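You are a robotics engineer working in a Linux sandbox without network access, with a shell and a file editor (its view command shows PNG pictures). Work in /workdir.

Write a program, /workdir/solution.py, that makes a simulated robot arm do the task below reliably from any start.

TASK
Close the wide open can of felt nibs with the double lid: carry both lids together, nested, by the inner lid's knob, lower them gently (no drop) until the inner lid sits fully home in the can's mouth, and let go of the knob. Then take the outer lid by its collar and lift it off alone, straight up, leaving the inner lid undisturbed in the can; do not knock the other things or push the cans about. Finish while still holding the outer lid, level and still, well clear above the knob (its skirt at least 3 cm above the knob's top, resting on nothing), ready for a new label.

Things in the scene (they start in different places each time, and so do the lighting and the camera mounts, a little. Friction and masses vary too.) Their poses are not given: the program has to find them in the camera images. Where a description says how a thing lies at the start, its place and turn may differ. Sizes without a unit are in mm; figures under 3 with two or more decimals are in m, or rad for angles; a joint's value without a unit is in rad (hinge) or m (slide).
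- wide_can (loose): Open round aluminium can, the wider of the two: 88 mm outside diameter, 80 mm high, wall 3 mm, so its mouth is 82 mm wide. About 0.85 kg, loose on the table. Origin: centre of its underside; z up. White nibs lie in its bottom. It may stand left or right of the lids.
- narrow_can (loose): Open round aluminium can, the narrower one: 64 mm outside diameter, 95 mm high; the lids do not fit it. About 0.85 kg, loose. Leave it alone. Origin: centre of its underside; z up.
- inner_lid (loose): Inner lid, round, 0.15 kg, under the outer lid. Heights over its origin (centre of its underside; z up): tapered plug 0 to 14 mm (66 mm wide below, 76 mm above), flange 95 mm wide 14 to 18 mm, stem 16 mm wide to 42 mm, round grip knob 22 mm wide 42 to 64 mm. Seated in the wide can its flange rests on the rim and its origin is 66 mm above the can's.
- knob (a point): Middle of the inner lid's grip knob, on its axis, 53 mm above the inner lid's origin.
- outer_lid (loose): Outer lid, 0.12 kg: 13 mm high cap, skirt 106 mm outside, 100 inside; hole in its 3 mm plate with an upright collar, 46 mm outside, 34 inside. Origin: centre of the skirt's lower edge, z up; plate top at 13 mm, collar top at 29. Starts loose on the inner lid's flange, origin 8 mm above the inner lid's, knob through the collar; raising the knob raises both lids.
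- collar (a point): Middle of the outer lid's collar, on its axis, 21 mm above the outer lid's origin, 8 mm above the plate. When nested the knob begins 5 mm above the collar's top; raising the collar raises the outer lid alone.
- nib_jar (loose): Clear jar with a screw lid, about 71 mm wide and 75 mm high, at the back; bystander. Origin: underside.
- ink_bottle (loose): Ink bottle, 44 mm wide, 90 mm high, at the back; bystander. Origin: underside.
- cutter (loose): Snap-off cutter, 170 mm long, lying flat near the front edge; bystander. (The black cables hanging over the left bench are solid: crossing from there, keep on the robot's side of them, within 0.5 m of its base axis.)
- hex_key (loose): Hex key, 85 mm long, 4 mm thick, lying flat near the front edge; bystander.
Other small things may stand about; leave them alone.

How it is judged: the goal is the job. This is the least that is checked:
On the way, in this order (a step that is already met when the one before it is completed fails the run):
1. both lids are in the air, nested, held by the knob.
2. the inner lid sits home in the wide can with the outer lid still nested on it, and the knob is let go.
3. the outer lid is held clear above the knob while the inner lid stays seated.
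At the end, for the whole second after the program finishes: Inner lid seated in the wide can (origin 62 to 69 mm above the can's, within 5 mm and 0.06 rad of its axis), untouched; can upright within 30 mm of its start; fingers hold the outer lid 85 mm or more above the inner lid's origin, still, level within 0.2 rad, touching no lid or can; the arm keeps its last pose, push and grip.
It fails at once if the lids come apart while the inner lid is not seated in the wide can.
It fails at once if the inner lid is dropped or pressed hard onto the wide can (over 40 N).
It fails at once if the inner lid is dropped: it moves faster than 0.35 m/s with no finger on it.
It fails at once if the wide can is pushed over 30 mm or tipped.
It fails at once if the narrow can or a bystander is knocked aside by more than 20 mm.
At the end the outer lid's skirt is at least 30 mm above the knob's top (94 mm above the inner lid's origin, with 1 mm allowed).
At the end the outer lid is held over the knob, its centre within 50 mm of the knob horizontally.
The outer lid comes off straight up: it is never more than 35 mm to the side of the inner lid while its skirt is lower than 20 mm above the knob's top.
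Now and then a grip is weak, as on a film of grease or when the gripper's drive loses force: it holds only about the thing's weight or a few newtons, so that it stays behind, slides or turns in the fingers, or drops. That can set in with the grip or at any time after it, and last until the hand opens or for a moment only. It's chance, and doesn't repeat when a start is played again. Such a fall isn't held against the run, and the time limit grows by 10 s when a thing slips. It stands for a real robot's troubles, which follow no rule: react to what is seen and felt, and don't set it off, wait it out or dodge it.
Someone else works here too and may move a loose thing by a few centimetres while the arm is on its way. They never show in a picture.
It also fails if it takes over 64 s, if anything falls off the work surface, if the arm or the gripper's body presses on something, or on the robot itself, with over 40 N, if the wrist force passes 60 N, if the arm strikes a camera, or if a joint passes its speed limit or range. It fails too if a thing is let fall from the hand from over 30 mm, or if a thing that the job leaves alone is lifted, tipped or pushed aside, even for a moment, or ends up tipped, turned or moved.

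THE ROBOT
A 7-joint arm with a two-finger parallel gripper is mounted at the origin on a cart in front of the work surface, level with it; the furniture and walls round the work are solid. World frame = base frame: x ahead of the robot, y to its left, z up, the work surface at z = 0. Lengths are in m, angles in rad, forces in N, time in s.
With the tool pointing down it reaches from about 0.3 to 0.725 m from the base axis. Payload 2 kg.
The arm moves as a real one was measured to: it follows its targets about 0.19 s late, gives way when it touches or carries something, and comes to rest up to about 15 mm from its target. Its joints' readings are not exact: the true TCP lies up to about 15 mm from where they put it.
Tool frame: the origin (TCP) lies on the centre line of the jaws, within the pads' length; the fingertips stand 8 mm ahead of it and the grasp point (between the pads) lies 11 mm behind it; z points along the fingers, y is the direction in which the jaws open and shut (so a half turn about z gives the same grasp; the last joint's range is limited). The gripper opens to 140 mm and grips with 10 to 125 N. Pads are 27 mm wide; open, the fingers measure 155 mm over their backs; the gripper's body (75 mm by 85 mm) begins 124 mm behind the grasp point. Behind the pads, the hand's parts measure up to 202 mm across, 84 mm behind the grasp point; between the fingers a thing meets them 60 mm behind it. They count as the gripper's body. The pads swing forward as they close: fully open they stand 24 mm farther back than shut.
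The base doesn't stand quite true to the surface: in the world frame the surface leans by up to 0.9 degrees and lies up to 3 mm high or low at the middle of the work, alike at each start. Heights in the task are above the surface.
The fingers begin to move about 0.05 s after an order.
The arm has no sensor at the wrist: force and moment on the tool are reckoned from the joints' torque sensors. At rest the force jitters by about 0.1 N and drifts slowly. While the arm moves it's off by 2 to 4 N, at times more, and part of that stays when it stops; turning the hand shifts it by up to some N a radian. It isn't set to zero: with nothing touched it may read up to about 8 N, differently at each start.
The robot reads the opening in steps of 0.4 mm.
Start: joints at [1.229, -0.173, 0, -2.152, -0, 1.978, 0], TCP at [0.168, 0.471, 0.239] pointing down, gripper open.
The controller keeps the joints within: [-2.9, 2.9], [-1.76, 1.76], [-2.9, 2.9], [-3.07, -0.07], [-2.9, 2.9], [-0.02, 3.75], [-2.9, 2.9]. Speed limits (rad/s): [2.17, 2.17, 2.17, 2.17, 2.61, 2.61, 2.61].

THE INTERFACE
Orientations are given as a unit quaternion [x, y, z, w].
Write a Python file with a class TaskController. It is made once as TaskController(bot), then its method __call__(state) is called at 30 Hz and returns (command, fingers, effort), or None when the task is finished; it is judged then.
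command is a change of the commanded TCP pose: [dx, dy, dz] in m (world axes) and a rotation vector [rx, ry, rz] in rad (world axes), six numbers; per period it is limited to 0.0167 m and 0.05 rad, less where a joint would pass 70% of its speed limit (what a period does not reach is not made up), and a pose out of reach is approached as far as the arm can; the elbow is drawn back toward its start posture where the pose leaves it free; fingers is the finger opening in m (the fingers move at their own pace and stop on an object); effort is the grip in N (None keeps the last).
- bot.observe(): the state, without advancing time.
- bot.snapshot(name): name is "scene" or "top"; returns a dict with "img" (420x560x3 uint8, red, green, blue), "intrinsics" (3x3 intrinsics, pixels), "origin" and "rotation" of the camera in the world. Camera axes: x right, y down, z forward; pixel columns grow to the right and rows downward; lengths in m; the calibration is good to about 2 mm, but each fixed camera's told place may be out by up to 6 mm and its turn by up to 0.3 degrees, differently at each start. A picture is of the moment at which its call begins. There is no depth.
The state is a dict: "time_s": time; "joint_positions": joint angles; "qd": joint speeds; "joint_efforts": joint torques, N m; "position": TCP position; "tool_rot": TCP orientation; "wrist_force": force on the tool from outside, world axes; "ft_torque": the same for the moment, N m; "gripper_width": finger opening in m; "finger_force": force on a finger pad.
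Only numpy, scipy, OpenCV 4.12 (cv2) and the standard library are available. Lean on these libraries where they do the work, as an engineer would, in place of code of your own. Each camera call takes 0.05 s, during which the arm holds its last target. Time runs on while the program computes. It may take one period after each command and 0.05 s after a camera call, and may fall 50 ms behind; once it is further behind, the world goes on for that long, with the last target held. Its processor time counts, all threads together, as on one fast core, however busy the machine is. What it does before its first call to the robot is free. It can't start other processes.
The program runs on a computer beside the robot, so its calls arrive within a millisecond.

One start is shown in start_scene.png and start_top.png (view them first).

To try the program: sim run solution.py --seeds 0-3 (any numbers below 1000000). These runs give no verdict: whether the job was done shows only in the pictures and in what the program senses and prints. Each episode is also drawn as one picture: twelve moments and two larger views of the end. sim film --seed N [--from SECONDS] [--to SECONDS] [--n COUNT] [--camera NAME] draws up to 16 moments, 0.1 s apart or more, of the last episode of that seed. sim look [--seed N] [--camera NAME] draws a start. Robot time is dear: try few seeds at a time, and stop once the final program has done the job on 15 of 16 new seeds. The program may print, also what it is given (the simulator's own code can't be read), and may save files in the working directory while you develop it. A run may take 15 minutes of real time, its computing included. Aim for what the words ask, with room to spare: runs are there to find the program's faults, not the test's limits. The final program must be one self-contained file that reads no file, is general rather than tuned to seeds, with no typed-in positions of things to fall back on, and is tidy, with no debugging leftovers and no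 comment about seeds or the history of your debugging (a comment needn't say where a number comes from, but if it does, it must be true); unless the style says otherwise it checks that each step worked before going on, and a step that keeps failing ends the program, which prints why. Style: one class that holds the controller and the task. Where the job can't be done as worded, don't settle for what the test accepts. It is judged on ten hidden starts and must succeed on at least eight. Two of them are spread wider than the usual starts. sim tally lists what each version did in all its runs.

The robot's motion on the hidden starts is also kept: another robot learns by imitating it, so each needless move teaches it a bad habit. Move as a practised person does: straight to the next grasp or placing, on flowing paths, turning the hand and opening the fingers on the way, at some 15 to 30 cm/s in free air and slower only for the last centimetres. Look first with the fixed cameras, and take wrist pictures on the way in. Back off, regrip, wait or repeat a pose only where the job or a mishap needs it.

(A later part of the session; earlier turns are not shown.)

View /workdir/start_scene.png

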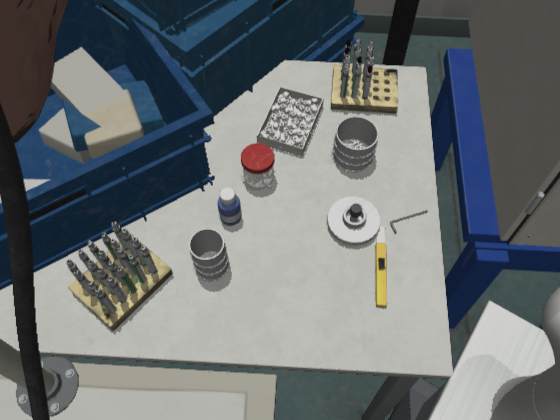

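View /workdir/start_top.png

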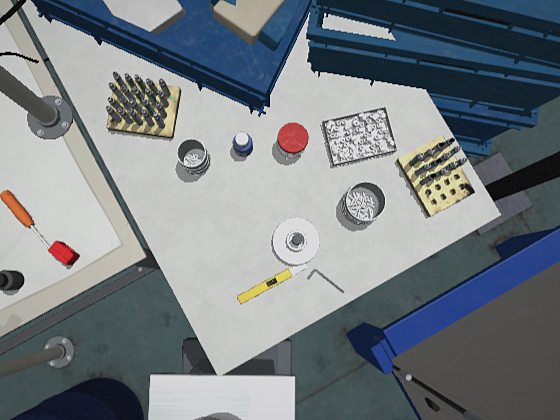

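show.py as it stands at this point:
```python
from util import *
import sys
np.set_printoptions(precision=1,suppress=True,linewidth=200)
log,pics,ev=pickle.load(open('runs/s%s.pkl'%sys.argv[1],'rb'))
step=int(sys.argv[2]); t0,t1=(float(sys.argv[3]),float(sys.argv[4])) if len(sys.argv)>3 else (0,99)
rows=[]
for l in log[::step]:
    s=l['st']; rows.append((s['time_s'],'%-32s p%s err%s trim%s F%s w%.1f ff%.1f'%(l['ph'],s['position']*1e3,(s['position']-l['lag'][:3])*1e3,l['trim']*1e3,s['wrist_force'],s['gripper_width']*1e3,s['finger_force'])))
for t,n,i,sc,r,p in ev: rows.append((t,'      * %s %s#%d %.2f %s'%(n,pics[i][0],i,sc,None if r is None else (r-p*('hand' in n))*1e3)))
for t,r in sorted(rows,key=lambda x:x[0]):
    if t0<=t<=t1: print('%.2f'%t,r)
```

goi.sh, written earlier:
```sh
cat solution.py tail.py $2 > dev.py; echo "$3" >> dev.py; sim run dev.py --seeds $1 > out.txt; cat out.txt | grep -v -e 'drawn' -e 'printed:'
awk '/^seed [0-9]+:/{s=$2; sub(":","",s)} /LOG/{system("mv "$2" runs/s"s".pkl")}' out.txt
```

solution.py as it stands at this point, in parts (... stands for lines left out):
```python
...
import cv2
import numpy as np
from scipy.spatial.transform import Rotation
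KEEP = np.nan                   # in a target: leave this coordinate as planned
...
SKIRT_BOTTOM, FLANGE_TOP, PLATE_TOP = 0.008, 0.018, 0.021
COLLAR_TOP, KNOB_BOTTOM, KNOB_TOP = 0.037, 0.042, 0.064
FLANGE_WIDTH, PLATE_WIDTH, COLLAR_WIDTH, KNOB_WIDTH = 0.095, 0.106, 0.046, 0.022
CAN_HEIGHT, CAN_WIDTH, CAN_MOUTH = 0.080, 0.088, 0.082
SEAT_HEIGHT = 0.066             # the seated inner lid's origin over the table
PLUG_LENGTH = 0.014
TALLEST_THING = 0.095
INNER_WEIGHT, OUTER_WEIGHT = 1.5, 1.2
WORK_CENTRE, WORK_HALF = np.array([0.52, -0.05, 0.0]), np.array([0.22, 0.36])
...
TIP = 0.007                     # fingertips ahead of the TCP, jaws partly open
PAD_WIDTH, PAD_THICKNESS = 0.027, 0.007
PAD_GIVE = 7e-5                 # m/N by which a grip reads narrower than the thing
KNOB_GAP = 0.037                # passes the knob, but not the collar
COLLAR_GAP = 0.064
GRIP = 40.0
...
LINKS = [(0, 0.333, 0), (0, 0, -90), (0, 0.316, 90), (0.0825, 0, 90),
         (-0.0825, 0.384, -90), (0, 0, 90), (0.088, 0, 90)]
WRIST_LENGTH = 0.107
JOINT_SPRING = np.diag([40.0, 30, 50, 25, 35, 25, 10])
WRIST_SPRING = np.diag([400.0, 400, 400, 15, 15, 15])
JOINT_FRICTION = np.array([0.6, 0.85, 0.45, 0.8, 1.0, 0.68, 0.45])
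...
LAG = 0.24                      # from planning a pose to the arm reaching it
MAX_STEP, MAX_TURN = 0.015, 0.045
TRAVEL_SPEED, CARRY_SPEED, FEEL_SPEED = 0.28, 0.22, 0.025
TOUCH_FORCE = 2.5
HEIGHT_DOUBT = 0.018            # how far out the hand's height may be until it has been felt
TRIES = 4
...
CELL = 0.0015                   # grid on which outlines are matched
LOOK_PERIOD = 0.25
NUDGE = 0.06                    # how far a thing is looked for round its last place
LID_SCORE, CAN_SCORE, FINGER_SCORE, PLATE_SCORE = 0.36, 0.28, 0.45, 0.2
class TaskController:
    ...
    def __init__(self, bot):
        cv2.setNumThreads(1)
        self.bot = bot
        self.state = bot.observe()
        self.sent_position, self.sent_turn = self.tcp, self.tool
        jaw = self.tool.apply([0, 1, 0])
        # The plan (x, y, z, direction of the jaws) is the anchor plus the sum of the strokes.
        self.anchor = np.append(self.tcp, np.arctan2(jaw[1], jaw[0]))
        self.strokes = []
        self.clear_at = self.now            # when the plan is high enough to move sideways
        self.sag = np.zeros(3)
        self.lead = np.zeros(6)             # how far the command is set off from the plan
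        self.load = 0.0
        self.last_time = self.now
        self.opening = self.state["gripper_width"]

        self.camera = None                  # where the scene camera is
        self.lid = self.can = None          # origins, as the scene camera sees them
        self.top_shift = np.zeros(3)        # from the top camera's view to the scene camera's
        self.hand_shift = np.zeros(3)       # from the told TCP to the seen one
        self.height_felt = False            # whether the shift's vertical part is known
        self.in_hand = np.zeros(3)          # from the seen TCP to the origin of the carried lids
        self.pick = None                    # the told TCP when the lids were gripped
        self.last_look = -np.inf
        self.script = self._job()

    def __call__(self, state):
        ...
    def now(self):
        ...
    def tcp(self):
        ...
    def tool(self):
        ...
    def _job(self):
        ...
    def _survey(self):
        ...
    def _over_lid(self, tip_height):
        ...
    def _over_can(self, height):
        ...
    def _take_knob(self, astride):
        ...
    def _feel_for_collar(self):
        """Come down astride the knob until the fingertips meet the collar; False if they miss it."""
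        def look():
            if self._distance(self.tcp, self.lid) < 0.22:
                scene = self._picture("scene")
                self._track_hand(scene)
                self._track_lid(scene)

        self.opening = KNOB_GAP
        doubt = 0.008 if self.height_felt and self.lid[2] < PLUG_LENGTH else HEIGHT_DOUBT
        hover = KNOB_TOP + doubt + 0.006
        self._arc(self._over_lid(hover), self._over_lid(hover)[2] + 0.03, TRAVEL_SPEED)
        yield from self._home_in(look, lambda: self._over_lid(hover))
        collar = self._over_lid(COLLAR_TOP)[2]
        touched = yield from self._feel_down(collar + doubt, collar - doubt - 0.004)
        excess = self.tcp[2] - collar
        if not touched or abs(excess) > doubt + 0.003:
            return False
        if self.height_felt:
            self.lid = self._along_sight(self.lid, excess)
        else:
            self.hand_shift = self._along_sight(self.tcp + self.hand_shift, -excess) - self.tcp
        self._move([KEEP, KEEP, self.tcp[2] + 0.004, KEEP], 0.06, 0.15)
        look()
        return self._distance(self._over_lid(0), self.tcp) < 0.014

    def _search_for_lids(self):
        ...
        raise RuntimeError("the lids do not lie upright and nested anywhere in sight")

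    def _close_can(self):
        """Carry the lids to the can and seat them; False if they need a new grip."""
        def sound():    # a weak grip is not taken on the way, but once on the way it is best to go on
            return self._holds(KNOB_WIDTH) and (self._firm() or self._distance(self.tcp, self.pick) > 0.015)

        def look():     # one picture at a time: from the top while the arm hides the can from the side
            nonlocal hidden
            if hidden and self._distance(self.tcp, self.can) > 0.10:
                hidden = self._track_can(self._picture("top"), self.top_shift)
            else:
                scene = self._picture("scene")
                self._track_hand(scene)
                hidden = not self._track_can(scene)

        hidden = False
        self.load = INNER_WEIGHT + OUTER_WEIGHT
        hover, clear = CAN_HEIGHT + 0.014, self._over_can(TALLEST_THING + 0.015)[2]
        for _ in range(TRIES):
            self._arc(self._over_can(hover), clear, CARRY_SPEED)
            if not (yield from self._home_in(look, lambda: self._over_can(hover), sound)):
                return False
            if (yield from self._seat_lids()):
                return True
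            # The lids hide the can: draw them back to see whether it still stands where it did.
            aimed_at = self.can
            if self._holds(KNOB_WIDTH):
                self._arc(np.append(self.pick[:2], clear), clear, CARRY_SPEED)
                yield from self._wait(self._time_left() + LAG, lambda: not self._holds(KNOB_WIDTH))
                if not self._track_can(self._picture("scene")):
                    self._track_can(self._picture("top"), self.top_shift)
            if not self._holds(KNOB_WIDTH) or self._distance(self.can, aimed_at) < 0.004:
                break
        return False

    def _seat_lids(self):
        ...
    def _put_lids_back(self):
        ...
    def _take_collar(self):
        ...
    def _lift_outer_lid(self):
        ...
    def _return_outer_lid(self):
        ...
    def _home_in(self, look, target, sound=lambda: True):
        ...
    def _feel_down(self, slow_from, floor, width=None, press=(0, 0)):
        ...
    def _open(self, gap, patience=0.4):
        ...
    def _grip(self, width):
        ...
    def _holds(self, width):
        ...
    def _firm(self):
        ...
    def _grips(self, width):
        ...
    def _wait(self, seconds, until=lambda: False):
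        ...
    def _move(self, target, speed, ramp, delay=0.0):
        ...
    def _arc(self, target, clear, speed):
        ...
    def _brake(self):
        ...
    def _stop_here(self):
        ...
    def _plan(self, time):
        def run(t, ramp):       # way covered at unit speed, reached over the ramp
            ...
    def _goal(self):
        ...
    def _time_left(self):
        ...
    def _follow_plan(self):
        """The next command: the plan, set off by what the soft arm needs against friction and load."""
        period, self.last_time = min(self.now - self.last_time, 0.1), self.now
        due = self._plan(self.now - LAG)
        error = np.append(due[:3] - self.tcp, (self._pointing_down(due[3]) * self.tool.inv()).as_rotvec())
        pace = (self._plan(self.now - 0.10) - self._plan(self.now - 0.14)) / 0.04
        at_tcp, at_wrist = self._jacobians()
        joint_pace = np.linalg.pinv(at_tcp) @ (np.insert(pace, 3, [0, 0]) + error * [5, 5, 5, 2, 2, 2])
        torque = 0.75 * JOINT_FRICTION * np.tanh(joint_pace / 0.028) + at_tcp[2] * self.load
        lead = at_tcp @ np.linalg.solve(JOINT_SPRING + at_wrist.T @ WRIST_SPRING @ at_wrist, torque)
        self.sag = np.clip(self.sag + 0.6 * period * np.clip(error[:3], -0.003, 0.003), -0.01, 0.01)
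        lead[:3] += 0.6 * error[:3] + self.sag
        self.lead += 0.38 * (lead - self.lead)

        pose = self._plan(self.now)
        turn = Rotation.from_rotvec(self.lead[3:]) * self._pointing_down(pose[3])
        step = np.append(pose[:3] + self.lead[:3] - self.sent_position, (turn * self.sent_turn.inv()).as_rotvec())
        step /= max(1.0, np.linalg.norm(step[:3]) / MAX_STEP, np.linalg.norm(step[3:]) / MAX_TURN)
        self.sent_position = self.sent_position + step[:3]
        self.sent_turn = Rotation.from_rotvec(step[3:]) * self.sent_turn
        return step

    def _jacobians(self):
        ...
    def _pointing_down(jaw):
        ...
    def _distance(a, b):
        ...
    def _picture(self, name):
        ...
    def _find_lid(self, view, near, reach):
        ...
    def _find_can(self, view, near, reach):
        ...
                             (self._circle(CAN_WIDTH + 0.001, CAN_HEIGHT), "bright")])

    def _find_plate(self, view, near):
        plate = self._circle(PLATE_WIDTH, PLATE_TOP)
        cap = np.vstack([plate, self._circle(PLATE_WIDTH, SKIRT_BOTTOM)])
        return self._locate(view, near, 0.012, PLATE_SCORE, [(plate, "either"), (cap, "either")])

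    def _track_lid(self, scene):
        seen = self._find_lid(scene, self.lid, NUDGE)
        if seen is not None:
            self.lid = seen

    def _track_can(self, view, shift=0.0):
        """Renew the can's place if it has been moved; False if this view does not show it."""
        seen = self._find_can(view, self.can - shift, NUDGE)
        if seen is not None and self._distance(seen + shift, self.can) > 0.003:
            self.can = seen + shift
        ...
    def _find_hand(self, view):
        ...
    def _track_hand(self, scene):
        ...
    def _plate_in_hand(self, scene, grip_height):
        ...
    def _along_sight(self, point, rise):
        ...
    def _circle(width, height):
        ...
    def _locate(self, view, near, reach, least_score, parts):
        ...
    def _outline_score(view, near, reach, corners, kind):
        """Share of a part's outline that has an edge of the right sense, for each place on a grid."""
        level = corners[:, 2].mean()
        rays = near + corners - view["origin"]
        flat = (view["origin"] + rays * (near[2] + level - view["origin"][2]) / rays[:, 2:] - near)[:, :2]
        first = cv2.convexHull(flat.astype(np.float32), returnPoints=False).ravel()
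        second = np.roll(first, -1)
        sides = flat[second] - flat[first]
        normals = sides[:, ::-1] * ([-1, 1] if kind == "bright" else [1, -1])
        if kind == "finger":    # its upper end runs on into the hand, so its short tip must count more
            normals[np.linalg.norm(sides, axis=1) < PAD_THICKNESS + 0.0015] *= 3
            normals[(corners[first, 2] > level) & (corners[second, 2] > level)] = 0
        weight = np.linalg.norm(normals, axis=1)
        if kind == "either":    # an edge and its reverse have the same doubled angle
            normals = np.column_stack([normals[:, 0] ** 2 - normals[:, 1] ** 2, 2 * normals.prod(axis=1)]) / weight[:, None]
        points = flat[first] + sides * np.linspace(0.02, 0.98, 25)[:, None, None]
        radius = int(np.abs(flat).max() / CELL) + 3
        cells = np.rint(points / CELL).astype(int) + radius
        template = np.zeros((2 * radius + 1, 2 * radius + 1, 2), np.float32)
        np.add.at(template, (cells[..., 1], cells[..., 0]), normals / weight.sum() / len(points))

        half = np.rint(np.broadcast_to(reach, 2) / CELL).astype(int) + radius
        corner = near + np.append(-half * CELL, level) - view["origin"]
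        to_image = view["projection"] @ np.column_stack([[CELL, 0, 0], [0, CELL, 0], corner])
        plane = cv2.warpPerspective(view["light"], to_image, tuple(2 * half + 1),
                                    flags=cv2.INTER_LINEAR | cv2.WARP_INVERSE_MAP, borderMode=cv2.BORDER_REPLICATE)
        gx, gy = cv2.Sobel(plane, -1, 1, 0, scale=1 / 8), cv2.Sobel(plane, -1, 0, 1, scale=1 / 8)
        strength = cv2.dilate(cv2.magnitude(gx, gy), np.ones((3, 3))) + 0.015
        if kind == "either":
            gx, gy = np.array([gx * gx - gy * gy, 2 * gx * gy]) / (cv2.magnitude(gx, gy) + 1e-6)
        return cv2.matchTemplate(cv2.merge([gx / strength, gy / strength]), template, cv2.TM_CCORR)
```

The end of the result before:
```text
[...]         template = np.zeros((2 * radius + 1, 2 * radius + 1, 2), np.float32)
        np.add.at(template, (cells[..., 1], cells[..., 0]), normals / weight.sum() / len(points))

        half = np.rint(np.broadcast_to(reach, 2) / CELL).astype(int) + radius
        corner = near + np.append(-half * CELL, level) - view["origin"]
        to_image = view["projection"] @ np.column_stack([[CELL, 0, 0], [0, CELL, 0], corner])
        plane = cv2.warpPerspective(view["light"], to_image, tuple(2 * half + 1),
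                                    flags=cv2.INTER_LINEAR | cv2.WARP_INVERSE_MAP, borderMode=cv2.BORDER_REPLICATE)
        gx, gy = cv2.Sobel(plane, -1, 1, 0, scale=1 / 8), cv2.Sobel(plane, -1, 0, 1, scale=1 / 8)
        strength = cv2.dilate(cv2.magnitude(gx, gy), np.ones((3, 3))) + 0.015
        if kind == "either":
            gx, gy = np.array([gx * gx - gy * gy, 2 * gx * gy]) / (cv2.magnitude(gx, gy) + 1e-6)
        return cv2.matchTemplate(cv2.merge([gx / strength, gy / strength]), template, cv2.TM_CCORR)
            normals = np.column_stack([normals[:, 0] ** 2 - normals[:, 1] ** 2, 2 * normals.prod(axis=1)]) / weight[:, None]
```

```bash
cd /workdir; python3 - <<'E'
s=open('solution.py').read()
def rep(a,b):
    global s
    assert s.count(a)==1,(s.count(a),a)
    s=s.replace(a,b)
rep('''        def look():
            if self._distance(self.tcp, self.lid) < 0.22:
                scene = self._picture("scene")
                self._track_hand(scene)
                self._track_lid(scene)
''','''        def look():
            way = self._distance(self.tcp, self.lid)
            if way < 0.21:
                scene = self._picture("scene")
                self._track_hand(scene)
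                self._track_lid(scene)
            elif way < 0.30:    # from here the arm hides the lids from the side for a while
                self._track_lid(self._picture("top"), self.top_shift)
''')
rep('''    def _track_lid(self, scene):
        seen = self._find_lid(scene, self.lid, NUDGE)
        if seen is not None:
            self.lid = seen
''','''    def _track_lid(self, view, shift=0.0):
        """Renew the lids' place if they have been moved."""
        seen = self._find_lid(view, self.lid - shift, NUDGE)
        if seen is not None and self._distance(seen + shift, self.lid) > 0.003:
            self.lid = seen + shift
''')
rep('''            nonlocal hidden
            if hidden and self._distance(self.tcp, self.can) > 0.10:
                hidden = self''','''            nonlocal use_top
            if use_top and self._distance(self.tcp, self.can) > 0.10:
                use_top = self''')
rep('hidden = not self._track_can(scene)\n\n        hidden = False','use_top = not self._track_can(scene)\n\n        use_top = False')
rep('''            normals = np.column_stack([normals[:, 0] ** 2 - normals[:, 1] ** 2, 2 * normals.prod(axis=1)]) / weight[:, None]
''','''            nx, ny = normals.T
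            normals = np.column_stack([nx * nx - ny * ny, 2 * nx * ny]) / weight[:, None]
''')
rep('''        joint_pace = np''','''        # Each joint is pushed through most of its friction, the way it has to go to keep up with the plan.
        joint_pace = np''')
rep('''        """Share of a part's outline that has an edge of the right sense, for each place on a grid."""''','''        """Share of a part's outline that has a fitting edge, for each place on a horizontal grid.

        The kind says how the part looks against its surroundings: "dark", "bright", "either" or "finger".
        """''')
rep('''        self.sag = np.zeros(3)
''','''        self.sag = np.zeros(3)              # slowly learnt standing error of the arm
''')
rep('''        self.load = 0.0
        self.last_time''','''        self.load = 0.0                     # weight in the fingers
        self.last_time''')
rep('# a weak grip is not taken on the way, but once on the way it is best to go on','# do not set off with a weak grip; once on the way, going on is the shorter risk')
open('solution.py','w').write(s)
E
awk 'length>120' solution.py; sed -n '/def _seat_lids/,/def _return_outer/p' solution.py; sim run solution.py --seeds 100-107 | grep -v printed: | tee f1.txt
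```

```text
    def _seat_lids(self):
        """Lower the plug into the mouth; True if the flange comes to rest on the rim."""
        seat = self._over_can(SEAT_HEIGHT)[2]
        on_taper = (seat + 0.005, seat + 0.010)
        if not (yield from self._feel_down(seat + PLUG_LENGTH + 0.005, seat - 0.010, KNOB_WIDTH, on_taper)):
            return False
        seated, excess = self.can + [0, 0, SEAT_HEIGHT], self.tcp[2] - seat
        if excess > 0.008:      # either the plug stands on the rim, or the knob has slid down the pads
            plate = self._find_plate(self._picture("scene"), seated)
            if plate is None or self._distance(plate, seated) > 0.004:
                return False
        self.lid = seated
        self.hand_shift = seated - self.in_hand - self.tcp + [0, 0, max(excess - 0.003, 0)]
        return True

    def _put_lids_back(self):
        """Set the lids down where they were taken and open the fingers; False if they are already lost."""
        self._brake()
        if self._holds(KNOB_WIDTH):
            self._move([*self.pick[:2], KEEP, KEEP], 0.06, 0.25)
            yield from self._feel_down(self.pick[2] + 0.015, self.pick[2] - 0.005, KNOB_WIDTH)
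        put_back = self._holds(KNOB_WIDTH)
        self._brake()
        yield from self._open(KNOB_GAP)
        return put_back

    def _take_collar(self):
        """Let go, sink past the knob to just above the plate and grip the collar."""
        yield from self._open(COLLAR_GAP, 0.06)
        self._move([*self._over_lid(PLATE_TOP + 0.004), KEEP], 0.09, 0.3)
        resting = self.state["wrist_force"][2]
        yield from self._wait(self._time_left() + LAG - 0.1, lambda: self.state["wrist_force"][2] > resting + 12)
        if self._time_left() > 0:
            self._stop_here()
            raise RuntimeError("the fingers met something on the way down to the collar")
        return (yield from self._grip(COLLAR_WIDTH))

    def _lift_outer_lid(self):
        """Straight up, slowly while the knob is inside the collar; False if the lid slips."""
        start, self.load = self._goal()[2], OUTER_WEIGHT
        past_knob = self._move([KEEP, KEEP, start + 0.040, KEEP], 0.06, 0.3)
        self._move([KEEP, KEEP, start + 0.108, KEEP], 0.14, 0.4, past_knob - 0.35)
        before = self._plate_in_hand(self._picture("scene"), start)
        yield from self._wait(self._time_left() + LAG + 0.1, lambda: not self._grips(COLLAR_WIDTH))
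        if not self._grips(COLLAR_WIDTH):
            return False
        scene = self._picture("scene")
        after = self._plate_in_hand(scene, start)
        if before is not None and after is not None and self._distance(before, after) > 0.0045:
            return False
        flange = self._locate(scene, self.lid, 0.012, PLATE_SCORE, [(self._circle(FLANGE_WIDTH, FLANGE_TOP), "either")])
        if flange is None or self._distance(flange, self.can) > 0.007:
            raise RuntimeError("the outer lid is off, but the inner lid is not seen sitting in the can")
        return self._grips(COLLAR_WIDTH)

    def _return_outer_lid(self):
seed 100: ran (31.55 s, 0.12 s of it while the program computed)
  peaks (forces smoothed over 0.04 s; joint_speed as a share of its limit): {'wrist_N': 9.69, 'joint_speed': 0.52}
    The lids slipped or did not go home; taking the knob again.
    The lids slipped or did not go home; taking the knob again.
    Done: the can is closed and the outer lid is held above the knob.
seed 101: ran (13.17 s, 0.07 s of it while the program computed)
  peaks (forces smoothed over 0.04 s; joint_speed as a share of its limit): {'wrist_N': 10.67, 'joint_speed': 0.44}
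    Done: the can is closed and the outer lid is held above the knob.
seed 102: ran (14.11 s, 0.07 s of it while the program computed)
  peaks (forces smoothed over 0.04 s; joint_speed as a share of its limit): {'wrist_N': 9.75, 'joint_speed': 0.5}
    Done: the can is closed and the outer lid is held above the knob.
seed 103: ran (17.3 s, 0.13 s of it while the program computed)
  peaks (forces smoothed over 0.04 s; joint_speed as a share of its limit): {'wrist_N': 11.42, 'joint_speed': 0.46}
    The lids slipped or did not go home; taking the knob again.
    Done: the can is closed and the outer lid is held above the knob.
seed 104: ran (13.74 s, 0.09 s of it while the program computed)
  peaks (forces smoothed over 0.04 s; joint_speed as a share of its limit): {'wrist_N': 11.04, 'joint_speed': 0.49}
    Done: the can is closed and the outer lid is held above the knob.
seed 105: ran (13.42 s, 0.09 s of it while the program computed)
  peaks (forces smoothed over 0.04 s; joint_speed as a share of its limit): {'wrist_N': 10.15, 'joint_speed': 0.47}
    Done: the can is closed and the outer lid is held above the knob.
seed 106: ran (13.13 s, 0.12 s of it while the program computed)
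  peaks (forces smoothed over 0.04 s; joint_speed as a share of its limit): {'wrist_N': 10.41, 'joint_speed': 0.43}
    Done: the can is closed and the outer lid is held above the knob.
seed 107: ran (32.8 s, 0.08 s of it while the program computed)
  peaks (forces smoothed over 0.04 s; joint_speed as a share of its limit): {'wrist_N': 11.22, 'joint_speed': 0.5}
    The lids slipped or did not go home; taking the knob again.
    The lids slipped or did not go home; taking the knob again.
    Done: the can is closed and the outer lid is held above the knob.
seed 100 drawn, picture: /workdir/pics/film_40_100.png
seed 101 drawn, picture: /workdir/pics/film_40_101.png
seed 102 drawn, picture: /workdir/pics/film_40_102.png
seed 103 drawn, picture: /workdir/pics/film_40_103.png
seed 104 drawn, picture: /workdir/pics/film_40_104.png
seed 105 drawn, picture: /workdir/pics/film_40_105.png
seed 106 drawn, picture: /workdir/pics/film_40_106.png
seed 107 drawn, picture: /workdir/pics/film_40_107.png
8 run
```

View /workdir/pics/film_40_100.png

View /workdir/pics/film_40_107.png

```bash
cd /workdir; sim tally | tail -3
```

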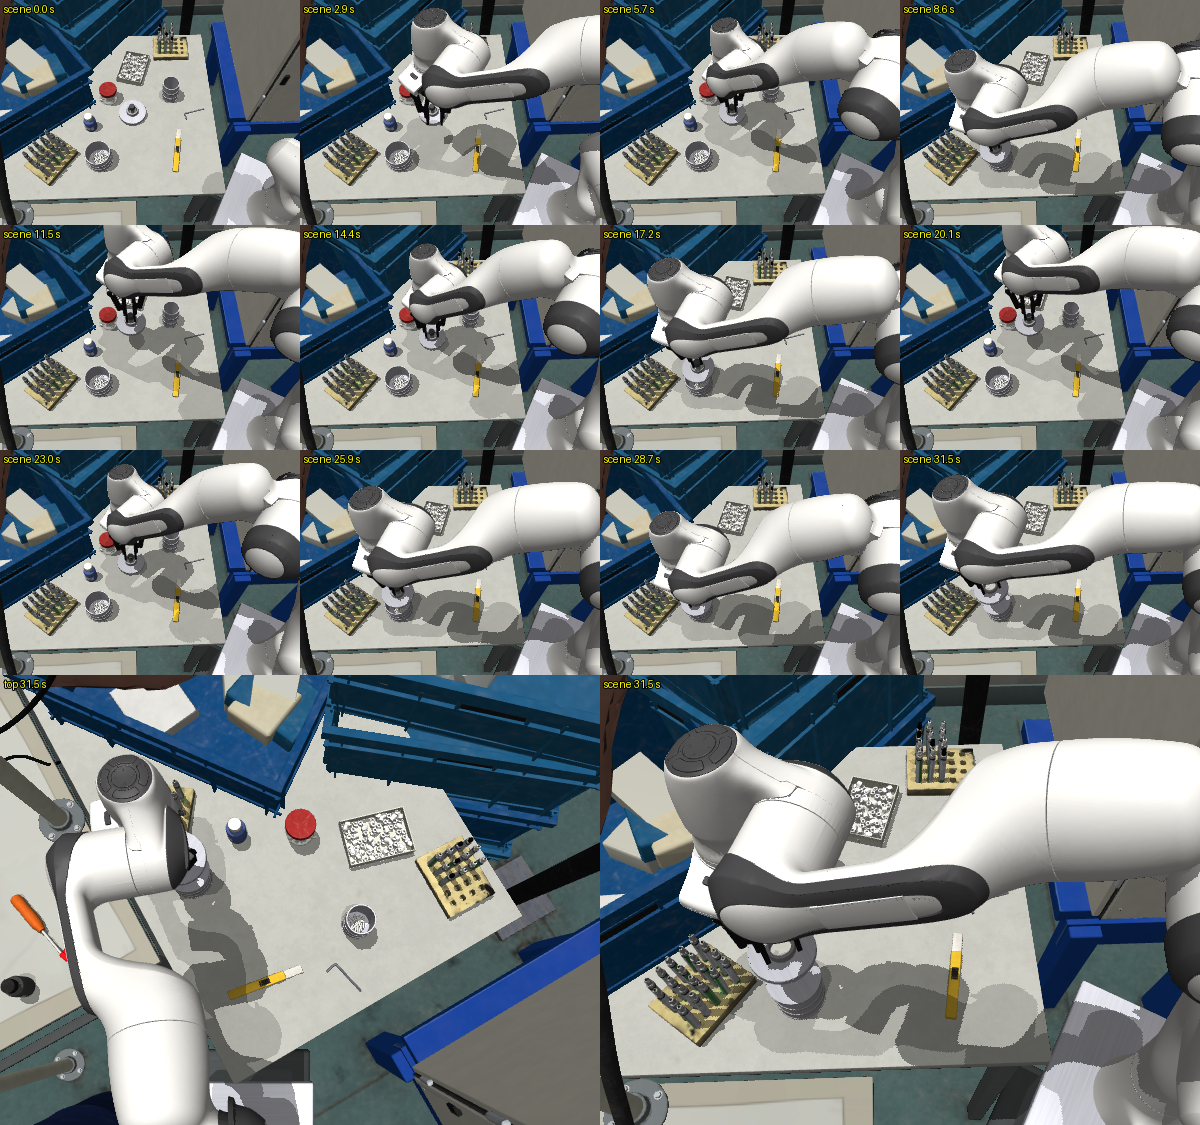

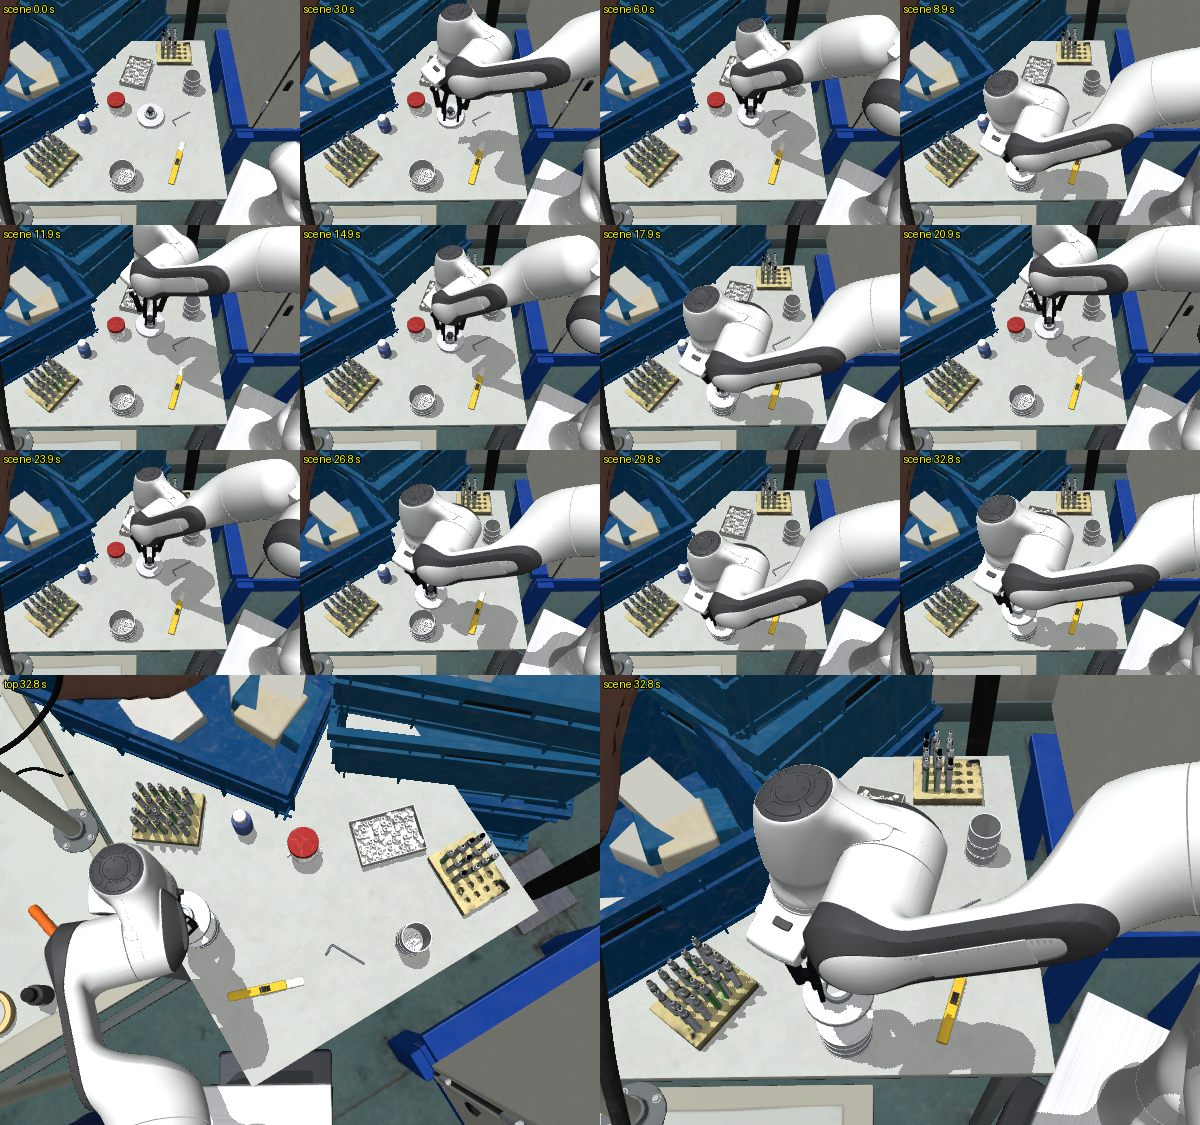

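```text
version 11, dev.py: 1 runs, on seeds 24; peak wrist force 12 N, highest fall 18 mm, largest shift of a thing to be left alone 3 mm
version 12, dev.py: 1 runs, on seeds 23; peak wrist force 10 N, highest fall 14 mm, largest shift of a thing to be left alone 0 mm
version 13, solution.py as it stands: 8 runs, on seeds 100-107; peak wrist force 11 N, highest fall 0 mm, largest shift of a thing to be left alone 0 mm
```

```bash
cd /workdir; bash goi.sh 100 /dev/null ""; python3 brief.py 100; python3 show.py 100 1 7.3 9.8 | cut -c1-170
```

```text
seed 100: ran (22.67 s, 0.09 s of it while the program computed)
  peaks (forces smoothed over 0.04 s; joint_speed as a share of its limit): {'wrist_N': 9.78, 'joint_speed': 0.53}
    The lids slipped or did not go home; taking the knob again.
    Done: the can is closed and the outer lid is held above the knob.
    LOG runs/25577_36976.pkl
1 run
# 100 lid [ 586.3 -114.1] can [594.3 110.3] hs [-0.   2.  -5.3] seat [-0.1 -1.2 -1.7] [2.7 3.  3.5] [] 
      home_in@0.0 feel_down@3.4 take_knob@4.8 grip@5.4 home_in@5.6 feel_down@7.9 close_can@8.7 feel_down@11.2 put_lids_@14.0 take_knob@14.1 grip@14.7 home_in@14.9 feel_down@17.1 take_coll@18.4 grip@19.1 lift_oute@19.4 @21.2
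7.33 _close_can/_home_in              p[592.1   1.2 159.7] err[ 1.   4.  -2.4] trim[-2.3 -4.2 10.5] F[ 7.8 -5.4 -5.4] w19.7 ff40.3
7.36 _close_can/_home_in              p[592.    9.4 159.8] err[ 0.7  4.9 -2.3] trim[-0.9 -4.9 10.3] F[ 6.5 -5.5 -4.4] w19.7 ff40.3
7.36       * _find_hand scene#10 0.55 [-1.7  0.7 -5.3]
7.36       * _find_can scene#10 0.51 [594.3 110.4   0. ]
7.44 _close_can/_home_in              p[591.4  29.8 160. ] err[-0.6  6.3 -2.1] trim[ 0.2 -5.4 10.1] F[ 8.6 -5.5 -5.6] w19.7 ff40.3
7.47 _close_can/_home_in              p[591.   37.5 160.1] err[-1.2  6.1 -2. ] trim[ 1.  -5.7  9.9] F[ 7.2 -4.2 -5.6] w19.7 ff40.3
7.51 _close_can/_home_in              p[590.6  44.5 160.1] err[-2.   5.5 -2. ] trim[ 1.6 -5.7  9.8] F[ 7.6 -4.2 -5.1] w19.7 ff40.3
7.54 _close_can/_home_in              p[590.1  51.1 160.2] err[-2.6  4.6 -1.9] trim[ 2.2 -5.5  9.7] F[ 7.  -3.4 -4.8] w19.7 ff40.3
7.58 _close_can/_home_in              p[589.9  57.6 160.5] err[-3.1  3.9 -1.6] trim[ 2.6 -5.2  9.6] F[ 6.4 -4.5 -5. ] w19.7 ff40.3
7.61 _close_can/_home_in              p[589.8  63.8 161. ] err[-3.5  3.5 -1.1] trim[ 3.  -4.9  9.4] F[ 7.1 -4.9 -4.5] w19.7 ff40.3
7.64 _close_can/_home_in              p[589.8  69.8 161.6] err[-3.6  3.3 -0.5] trim[ 3.3 -4.7  9.1] F[ 6.6 -4.4 -5.7] w19.7 ff40.3
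7.67 _close_can/_home_in              p[590.   75.3 162.3] err[-3.7  3.   0.1] trim[ 4.  -4.4  8.5] F[ 8.1 -4.5 -5.6] w19.7 ff40.3
7.67       * _find_hand scene#11 0.55 [-9.7  6.7 -5.3]
7.67       * _find_can scene#11 0.29 [594.4 110.7   0. ]
7.76 _close_can/_home_in              p[590.9  87.5 163.7] err[-3.6  2.5  1.5] trim[ 5.3 -4.   7.9] F[ 7.4 -4.1 -6.5] w19.7 ff40.3
7.79 _close_can/_home_in              p[591.3  91.4 163.9] err[-3.5  2.1  1.8] trim[ 6.7 -3.6  7.3] F[ 6.4 -4.  -5. ] w19.7 ff40.3
7.83 _close_can/_home_in              p[591.8  94.7 164.1] err[-3.3  1.7  2. ] trim[ 7.7 -3.2  6.8] F[ 5.7 -4.6 -5.7] w19.7 ff40.3
7.86 _close_can/_seat_lids/_feel_down p[592.4  97.5 163.9] err[-3.   1.1  1.9] trim[ 8.3 -2.8  6.5] F[ 5.9 -6.4 -5.8] w19.7 ff40.3
7.89 _close_can/_seat_lids/_feel_down p[592.7  99.9 163.3] err[-2.9  0.6  1.7] trim[ 8.7 -2.5  6.3] F[ 6.2 -5.9 -5.1] w19.7 ff40.3
7.92 _close_can/_seat_lids/_feel_down p[592.9 102.  162.5] err[-2.9  0.1  1.4] trim[ 9.  -2.4  6.3] F[ 7.2 -5.6 -4.7] w19.7 ff40.3
7.96 _close_can/_seat_lids/_feel_down p[593.  103.6 161.3] err[-2.9 -0.4  1.2] trim[ 9.3 -2.4  6.3] F[ 7.2 -5.1 -4.2] w19.7 ff40.3
7.99 _close_can/_seat_lids/_feel_down p[593.1 104.6 159.9] err[-2.8 -1.1  0.9] trim[ 9.5 -2.4  6.4] F[ 6.9 -4.3 -3.5] w19.7 ff40.3
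8.03 _close_can/_seat_lids/_feel_down p[593.6 105.3 158.3] err[-2.6 -1.5  0.6] trim[ 9.6 -2.3  6.5] F[ 6.7 -3.7 -5. ] w19.7 ff40.3
8.06 _close_can/_seat_lids/_feel_down p[594.3 105.6 156.6] err[-2.5 -1.8  0.4] trim[ 9.6 -2.1  6.6] F[ 6.7 -2.6 -4.4] w19.7 ff40.3
8.09 _close_can/_seat_lids/_feel_down p[595.3 105.6 154.8] err[-2.6 -1.7  0.1] trim[ 9.7 -1.9  6.7] F[ 6.3 -3.  -4.1] w19.7 ff40.3
8.12 _close_can/_seat_lids/_feel_down p[596.4 105.5 152.8] err[-2.9 -1.2 -0.3] trim[ 9.3 -1.9  6.7] F[ 6.6 -3.8 -4.6] w19.7 ff40.3
8.16 _close_can/_seat_lids/_feel_down p[597.6 105.4 150.7] err[-3.3 -0.4 -0.7] trim[ 8.5 -2.1  6.4] F[ 6.2 -3.9 -2.8] w19.7 ff40.3
8.19 _close_can/_seat_lids/_feel_down p[598.7 105.3 148.4] err[-3.6  0.5 -1. ] trim[ 8.1 -2.4  6.4] F[ 6.6 -3.8 -3.8] w19.7 ff40.3
8.22 _close_can/_seat_lids/_feel_down p[599.6 105.1 146.1] err[-3.8  1.1 -1.2] trim[ 8.2 -2.8  6.5] F[ 7.6 -3.6 -3.4] w19.7 ff40.3
8.26 _close_can/_seat_lids/_feel_down p[600.3 104.9 143.6] err[-3.6  1.4 -1.1] trim[ 8.6 -3.   6.8] F[ 7.3 -2.5 -3.9] w19.7 ff40.3
8.29 _close_can/_seat_lids/_feel_down p[600.8 104.7 141.3] err[-3.3  1.3 -1. ] trim[ 8.9 -3.1  6.9] F[ 7.5 -4.6 -4.7] w19.7 ff40.3
8.32 _close_can/_seat_lids/_feel_down p[601.3 104.7 139.1] err[-2.8  1.2 -0.9] trim[ 8.8 -3.2  7. ] F[ 8.2 -4.3 -5.1] w19.7 ff40.3
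8.36 _close_can/_seat_lids/_feel_down p[601.6 104.5 137.2] err[-2.5  1.1 -0.9] trim[ 8.6 -3.2  7. ] F[ 7.1 -3.7 -5.1] w19.7 ff40.3
8.39 _close_can/_seat_lids/_feel_down p[601.9 104.4 135.5] err[-2.2  1.  -1.1] trim[ 8.2 -3.3  7. ] F[ 6.8 -3.3 -4.3] w19.7 ff40.3
8.43 _close_can/_seat_lids/_feel_down p[602.2 104.3 134. ] err[-1.9  0.9 -1.4] trim[ 7.8 -3.3  7.1] F[ 6.7 -2.6 -4.8] w19.7 ff40.3
8.46 _close_can/_seat_lids/_feel_down p[602.4 104.2 132.9] err[-1.7  0.8 -1.6] trim[ 7.3 -3.3  7.2] F[ 7.3 -2.8 -4.7] w19.7 ff40.3
8.49 _close_can/_seat_lids/_feel_down p[602.6 104.1 131.9] err[-1.5  0.7 -1.7] trim[ 6.9 -3.3  7.3] F[ 7.  -3.4 -4.1] w19.7 ff40.3
8.53 _close_can/_seat_lids/_feel_down p[602.8 104.  131.2] err[-1.3  0.6 -1.6] trim[ 6.5 -3.3  7.3] F[ 6.1 -3.2 -4.4] w19.7 ff40.3
8.56 _close_can/_seat_lids/_feel_down p[603.  104.  130.6] err[-1.1  0.6 -1.4] trim[ 6.1 -3.3  7.3] F[ 6.6 -4.  -4. ] w19.7 ff40.3
8.59 _close_can/_seat_lids/_feel_down p[603.1 104.  130.2] err[-1.   0.6 -0.9] trim[ 5.8 -3.3  7.1] F[ 6.  -3.5 -2.3] w19.7 ff40.5
8.62 _close_can/_seat_lids/_feel_down p[603.1 104.  130.1] err[-1.   0.6 -0.2] trim[ 5.6 -3.3  6.8] F[ 5.8 -3.3 -2.2] w19.7 ff40.5
8.66 _close_can/_seat_lids/_feel_down p[603.1 104.  130.1] err[-1.   0.6  0.6] trim[ 5.5 -3.3  6.4] F[ 5.9 -3.3 -1.7] w19.7 ff40.4
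8.69 _close_can/_seat_lids/_feel_down p[603.1 104.  130.1] err[-1.   0.5  1.4] trim[ 5.5 -3.3  5.8] F[ 5.8 -3.  -2. ] w19.7 ff40.5
8.72 _close_can/_wait                 p[603.1 104.  130. ] err[-1.   0.6  0. ] trim[ 5.1 -3.4  6.7] F[ 5.9 -3.  -1.7] w19.7 ff40.5
8.72       * _find_plate scene#12 0.27 [605.1 103.3  66. ]
8.81 _close_can/_wait                 p[603.1 104.  129.7] err[-1.   0.5 -0.3] trim[ 4.9 -3.4  7.4] F[ 6.1 -2.4 -2.8] w19.7 ff40.4
8.84 _close_can/_wait                 p[602.9 103.9 129.2] err[-1.3  0.5 -0.9] trim[ 4.7 -3.5  8.1] F[ 5.4 -2.2 -2.9] w19.7 ff40.4
8.88 _close_can/_wait                 p[602.5 103.9 128.7] err[-1.6  0.5 -1.3] trim[ 4.8 -3.5  8.7] F[ 5.7 -2.8 -4.3] w19.7 ff40.4
8.91 _close_can/_wait                 p[602.4 103.9 128.5] err[-1.8  0.4 -1.5] trim[ 4.7 -3.5  9.2] F[ 5.8 -3.  -4.2] w19.7 ff40.4
8.94 _close_can/_wait                 p[602.4 103.9 128.5] err[-1.8  0.4 -1.5] trim[ 4.4 -3.6  9.7] F[ 6.1 -2.5 -2.9] w19.7 ff40.4
8.97 _close_can/_wait                 p[602.3 103.9 128.5] err[-1.8  0.4 -1.5] trim[ 3.6 -3.7 10.4] F[ 6.2 -2.4 -3.5] w19.7 ff40.4
9.01 _close_can/_wait                 p[602.4 103.9 128.6] err[-1.7  0.4 -1.5] trim[ 2.9 -3.8 11.1] F[ 5.8 -2.5 -3.2] w19.7 ff40.4
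9.04 _close_can/_wait                 p[602.5 103.9 128.7] err[-1.6  0.5 -1.4] trim[ 2.4 -3.9 11.6] F[ 6.1 -2.4 -3.4] w19.7 ff40.4
9.07 _close_can/_wait                 p[602.7 104.  128.9] err[-1.4  0.5 -1.3] trim[ 2.1 -4.1 11.9] F[ 5.7 -2.  -3.9] w19.7 ff40.4
9.11 _close_can/_wait                 p[602.9 104.  129.4] err[-1.2  0.6 -1.3] trim[ 1.8 -4.2 12.2] F[ 5.3 -2.8 -4.7] w19.7 ff40.4
9.14 _close_can/_wait                 p[603.1 104.  130.2] err[-1.   0.6 -1.3] trim[ 1.7 -4.3 12.3] F[ 6.2 -3.8 -5.8] w19.7 ff40.3
9.18 _close_can/_wait                 p[603.5 103.9 131.6] err[-0.6  0.6 -1.5] trim[ 1.4 -4.4 12.5] F[ 6.8 -3.7 -6.9] w19.7 ff40.3
9.21 _close_can/_wait                 p[604.1 103.7 133.4] err[ 0.   0.5 -1.6] trim[ 1.1 -4.4 12.6] F[ 7.2 -3.1 -6.2] w19.7 ff40.3
9.24 _close_can/_wait                 p[604.6 103.2 135.7] err[ 0.5  0.5 -1.9] trim[ 0.8 -4.3 12.7] F[ 8.  -2.8 -7. ] w19.7 ff40.3
9.28 _close_can/_wait                 p[605.1 102.5 138.5] err[ 1.1  0.4 -2.2] trim[ 0.1 -4.2 12.8] F[ 7.5 -2.2 -6.8] w19.7 ff40.3
9.31 _close_can/_wait                 p[605.5 101.3 141.6] err[ 1.5  0.1 -2.3] trim[-1.3 -4.1 12.6] F[ 7.3 -3.9 -7. ] w19.7 ff40.3
9.34 _close_can/_wait                 p[605.8  99.8 145. ] err[ 2.  -0.1 -2.4] trim[-2.7 -3.9 12.3] F[ 7.2 -2.  -7.4] w19.7 ff40.3
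9.38 _close_can/_wait                 p[606.1  97.9 148.4] err[ 2.3 -0.4 -2.3] trim[-3.6 -3.6 12.1] F[ 7.7 -1.8 -8.2] w19.7 ff40.3
9.41 _close_can/_wait                 p[606.2  95.5 151.7] err[ 2.6 -0.8 -2.1] trim[-4.1 -3.1 11.9] F[ 7.4 -1.5 -6.6] w19.7 ff40.3
9.44 _close_can/_wait                 p[606.1  92.5 154.7] err[ 2.7 -1.3 -1.7] trim[-3.4 -2.5 11.5] F[ 7.1 -0.8 -7.3] w19.7 ff40.3
9.47 _close_can/_wait                 p[606.   89.  157.5] err[ 2.8 -1.9 -1.2] trim[-2.3 -1.7 11. ] F[ 7.3 -0.9 -6.6] w19.7 ff40.3
9.51 _close_can/_wait                 p[605.8  85.1 160. ] err[ 2.9 -2.5 -0.3] trim[-1.5 -1.  10.4] F[ 7.1 -1.5 -6.5] w19.7 ff40.3
9.54 _close_can/_wait                 p[605.9  80.7 162.1] err[ 3.3 -3.   0.8] trim[-1.1 -0.3  9.8] F[ 7.  -1.8 -5.3] w19.7 ff40.3
9.57 _close_can/_wait                 p[606.2  75.8 163.7] err[ 3.9 -3.6  1.9] trim[-1.   0.3  9.2] F[ 7.8 -0.9 -4.7] w19.7 ff40.3
9.61 _close_can/_wait                 p[606.2  70.5 164.8] err[ 4.3 -4.2  2.7] trim[-1.1  0.9  8.6] F[ 6.9 -0.8 -4.7] w19.7 ff40.3
9.64 _close_can/_wait                 p[605.9  64.7 165.3] err[ 4.4 -4.9  3.2] trim[-1.1  1.5  8. ] F[ 7.  -1.2 -5.6] w19.7 ff40.3
9.68 _close_can/_wait                 p[605.3  58.5 165.4] err[ 4.2 -5.5  3.3] trim[-1.2  2.1  7.7] F[ 6.8 -1.4 -5.5] w19.7 ff40.3
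9.71 _close_can/_wait                 p[604.4  52.  165.2] err[ 3.8 -6.1  3.1] trim[-1.1  2.6  7.5] F[ 7.6 -1.2 -4.3] w19.7 ff40.3
9.74 _close_can/_wait                 p[603.4  45.2 164.7] err[ 3.2 -6.6  2.5] trim[-0.9  3.1  7.4] F[ 7.7 -0.1 -4.3] w19.7 ff40.3
9.78 _close_can/_wait                 p[602.2  38.1 163.9] err[ 2.5 -7.1  1.8] trim[-0.7  3.6  7.6] F[ 7.7 -0.5 -5.5] w19.7 ff40.3
```

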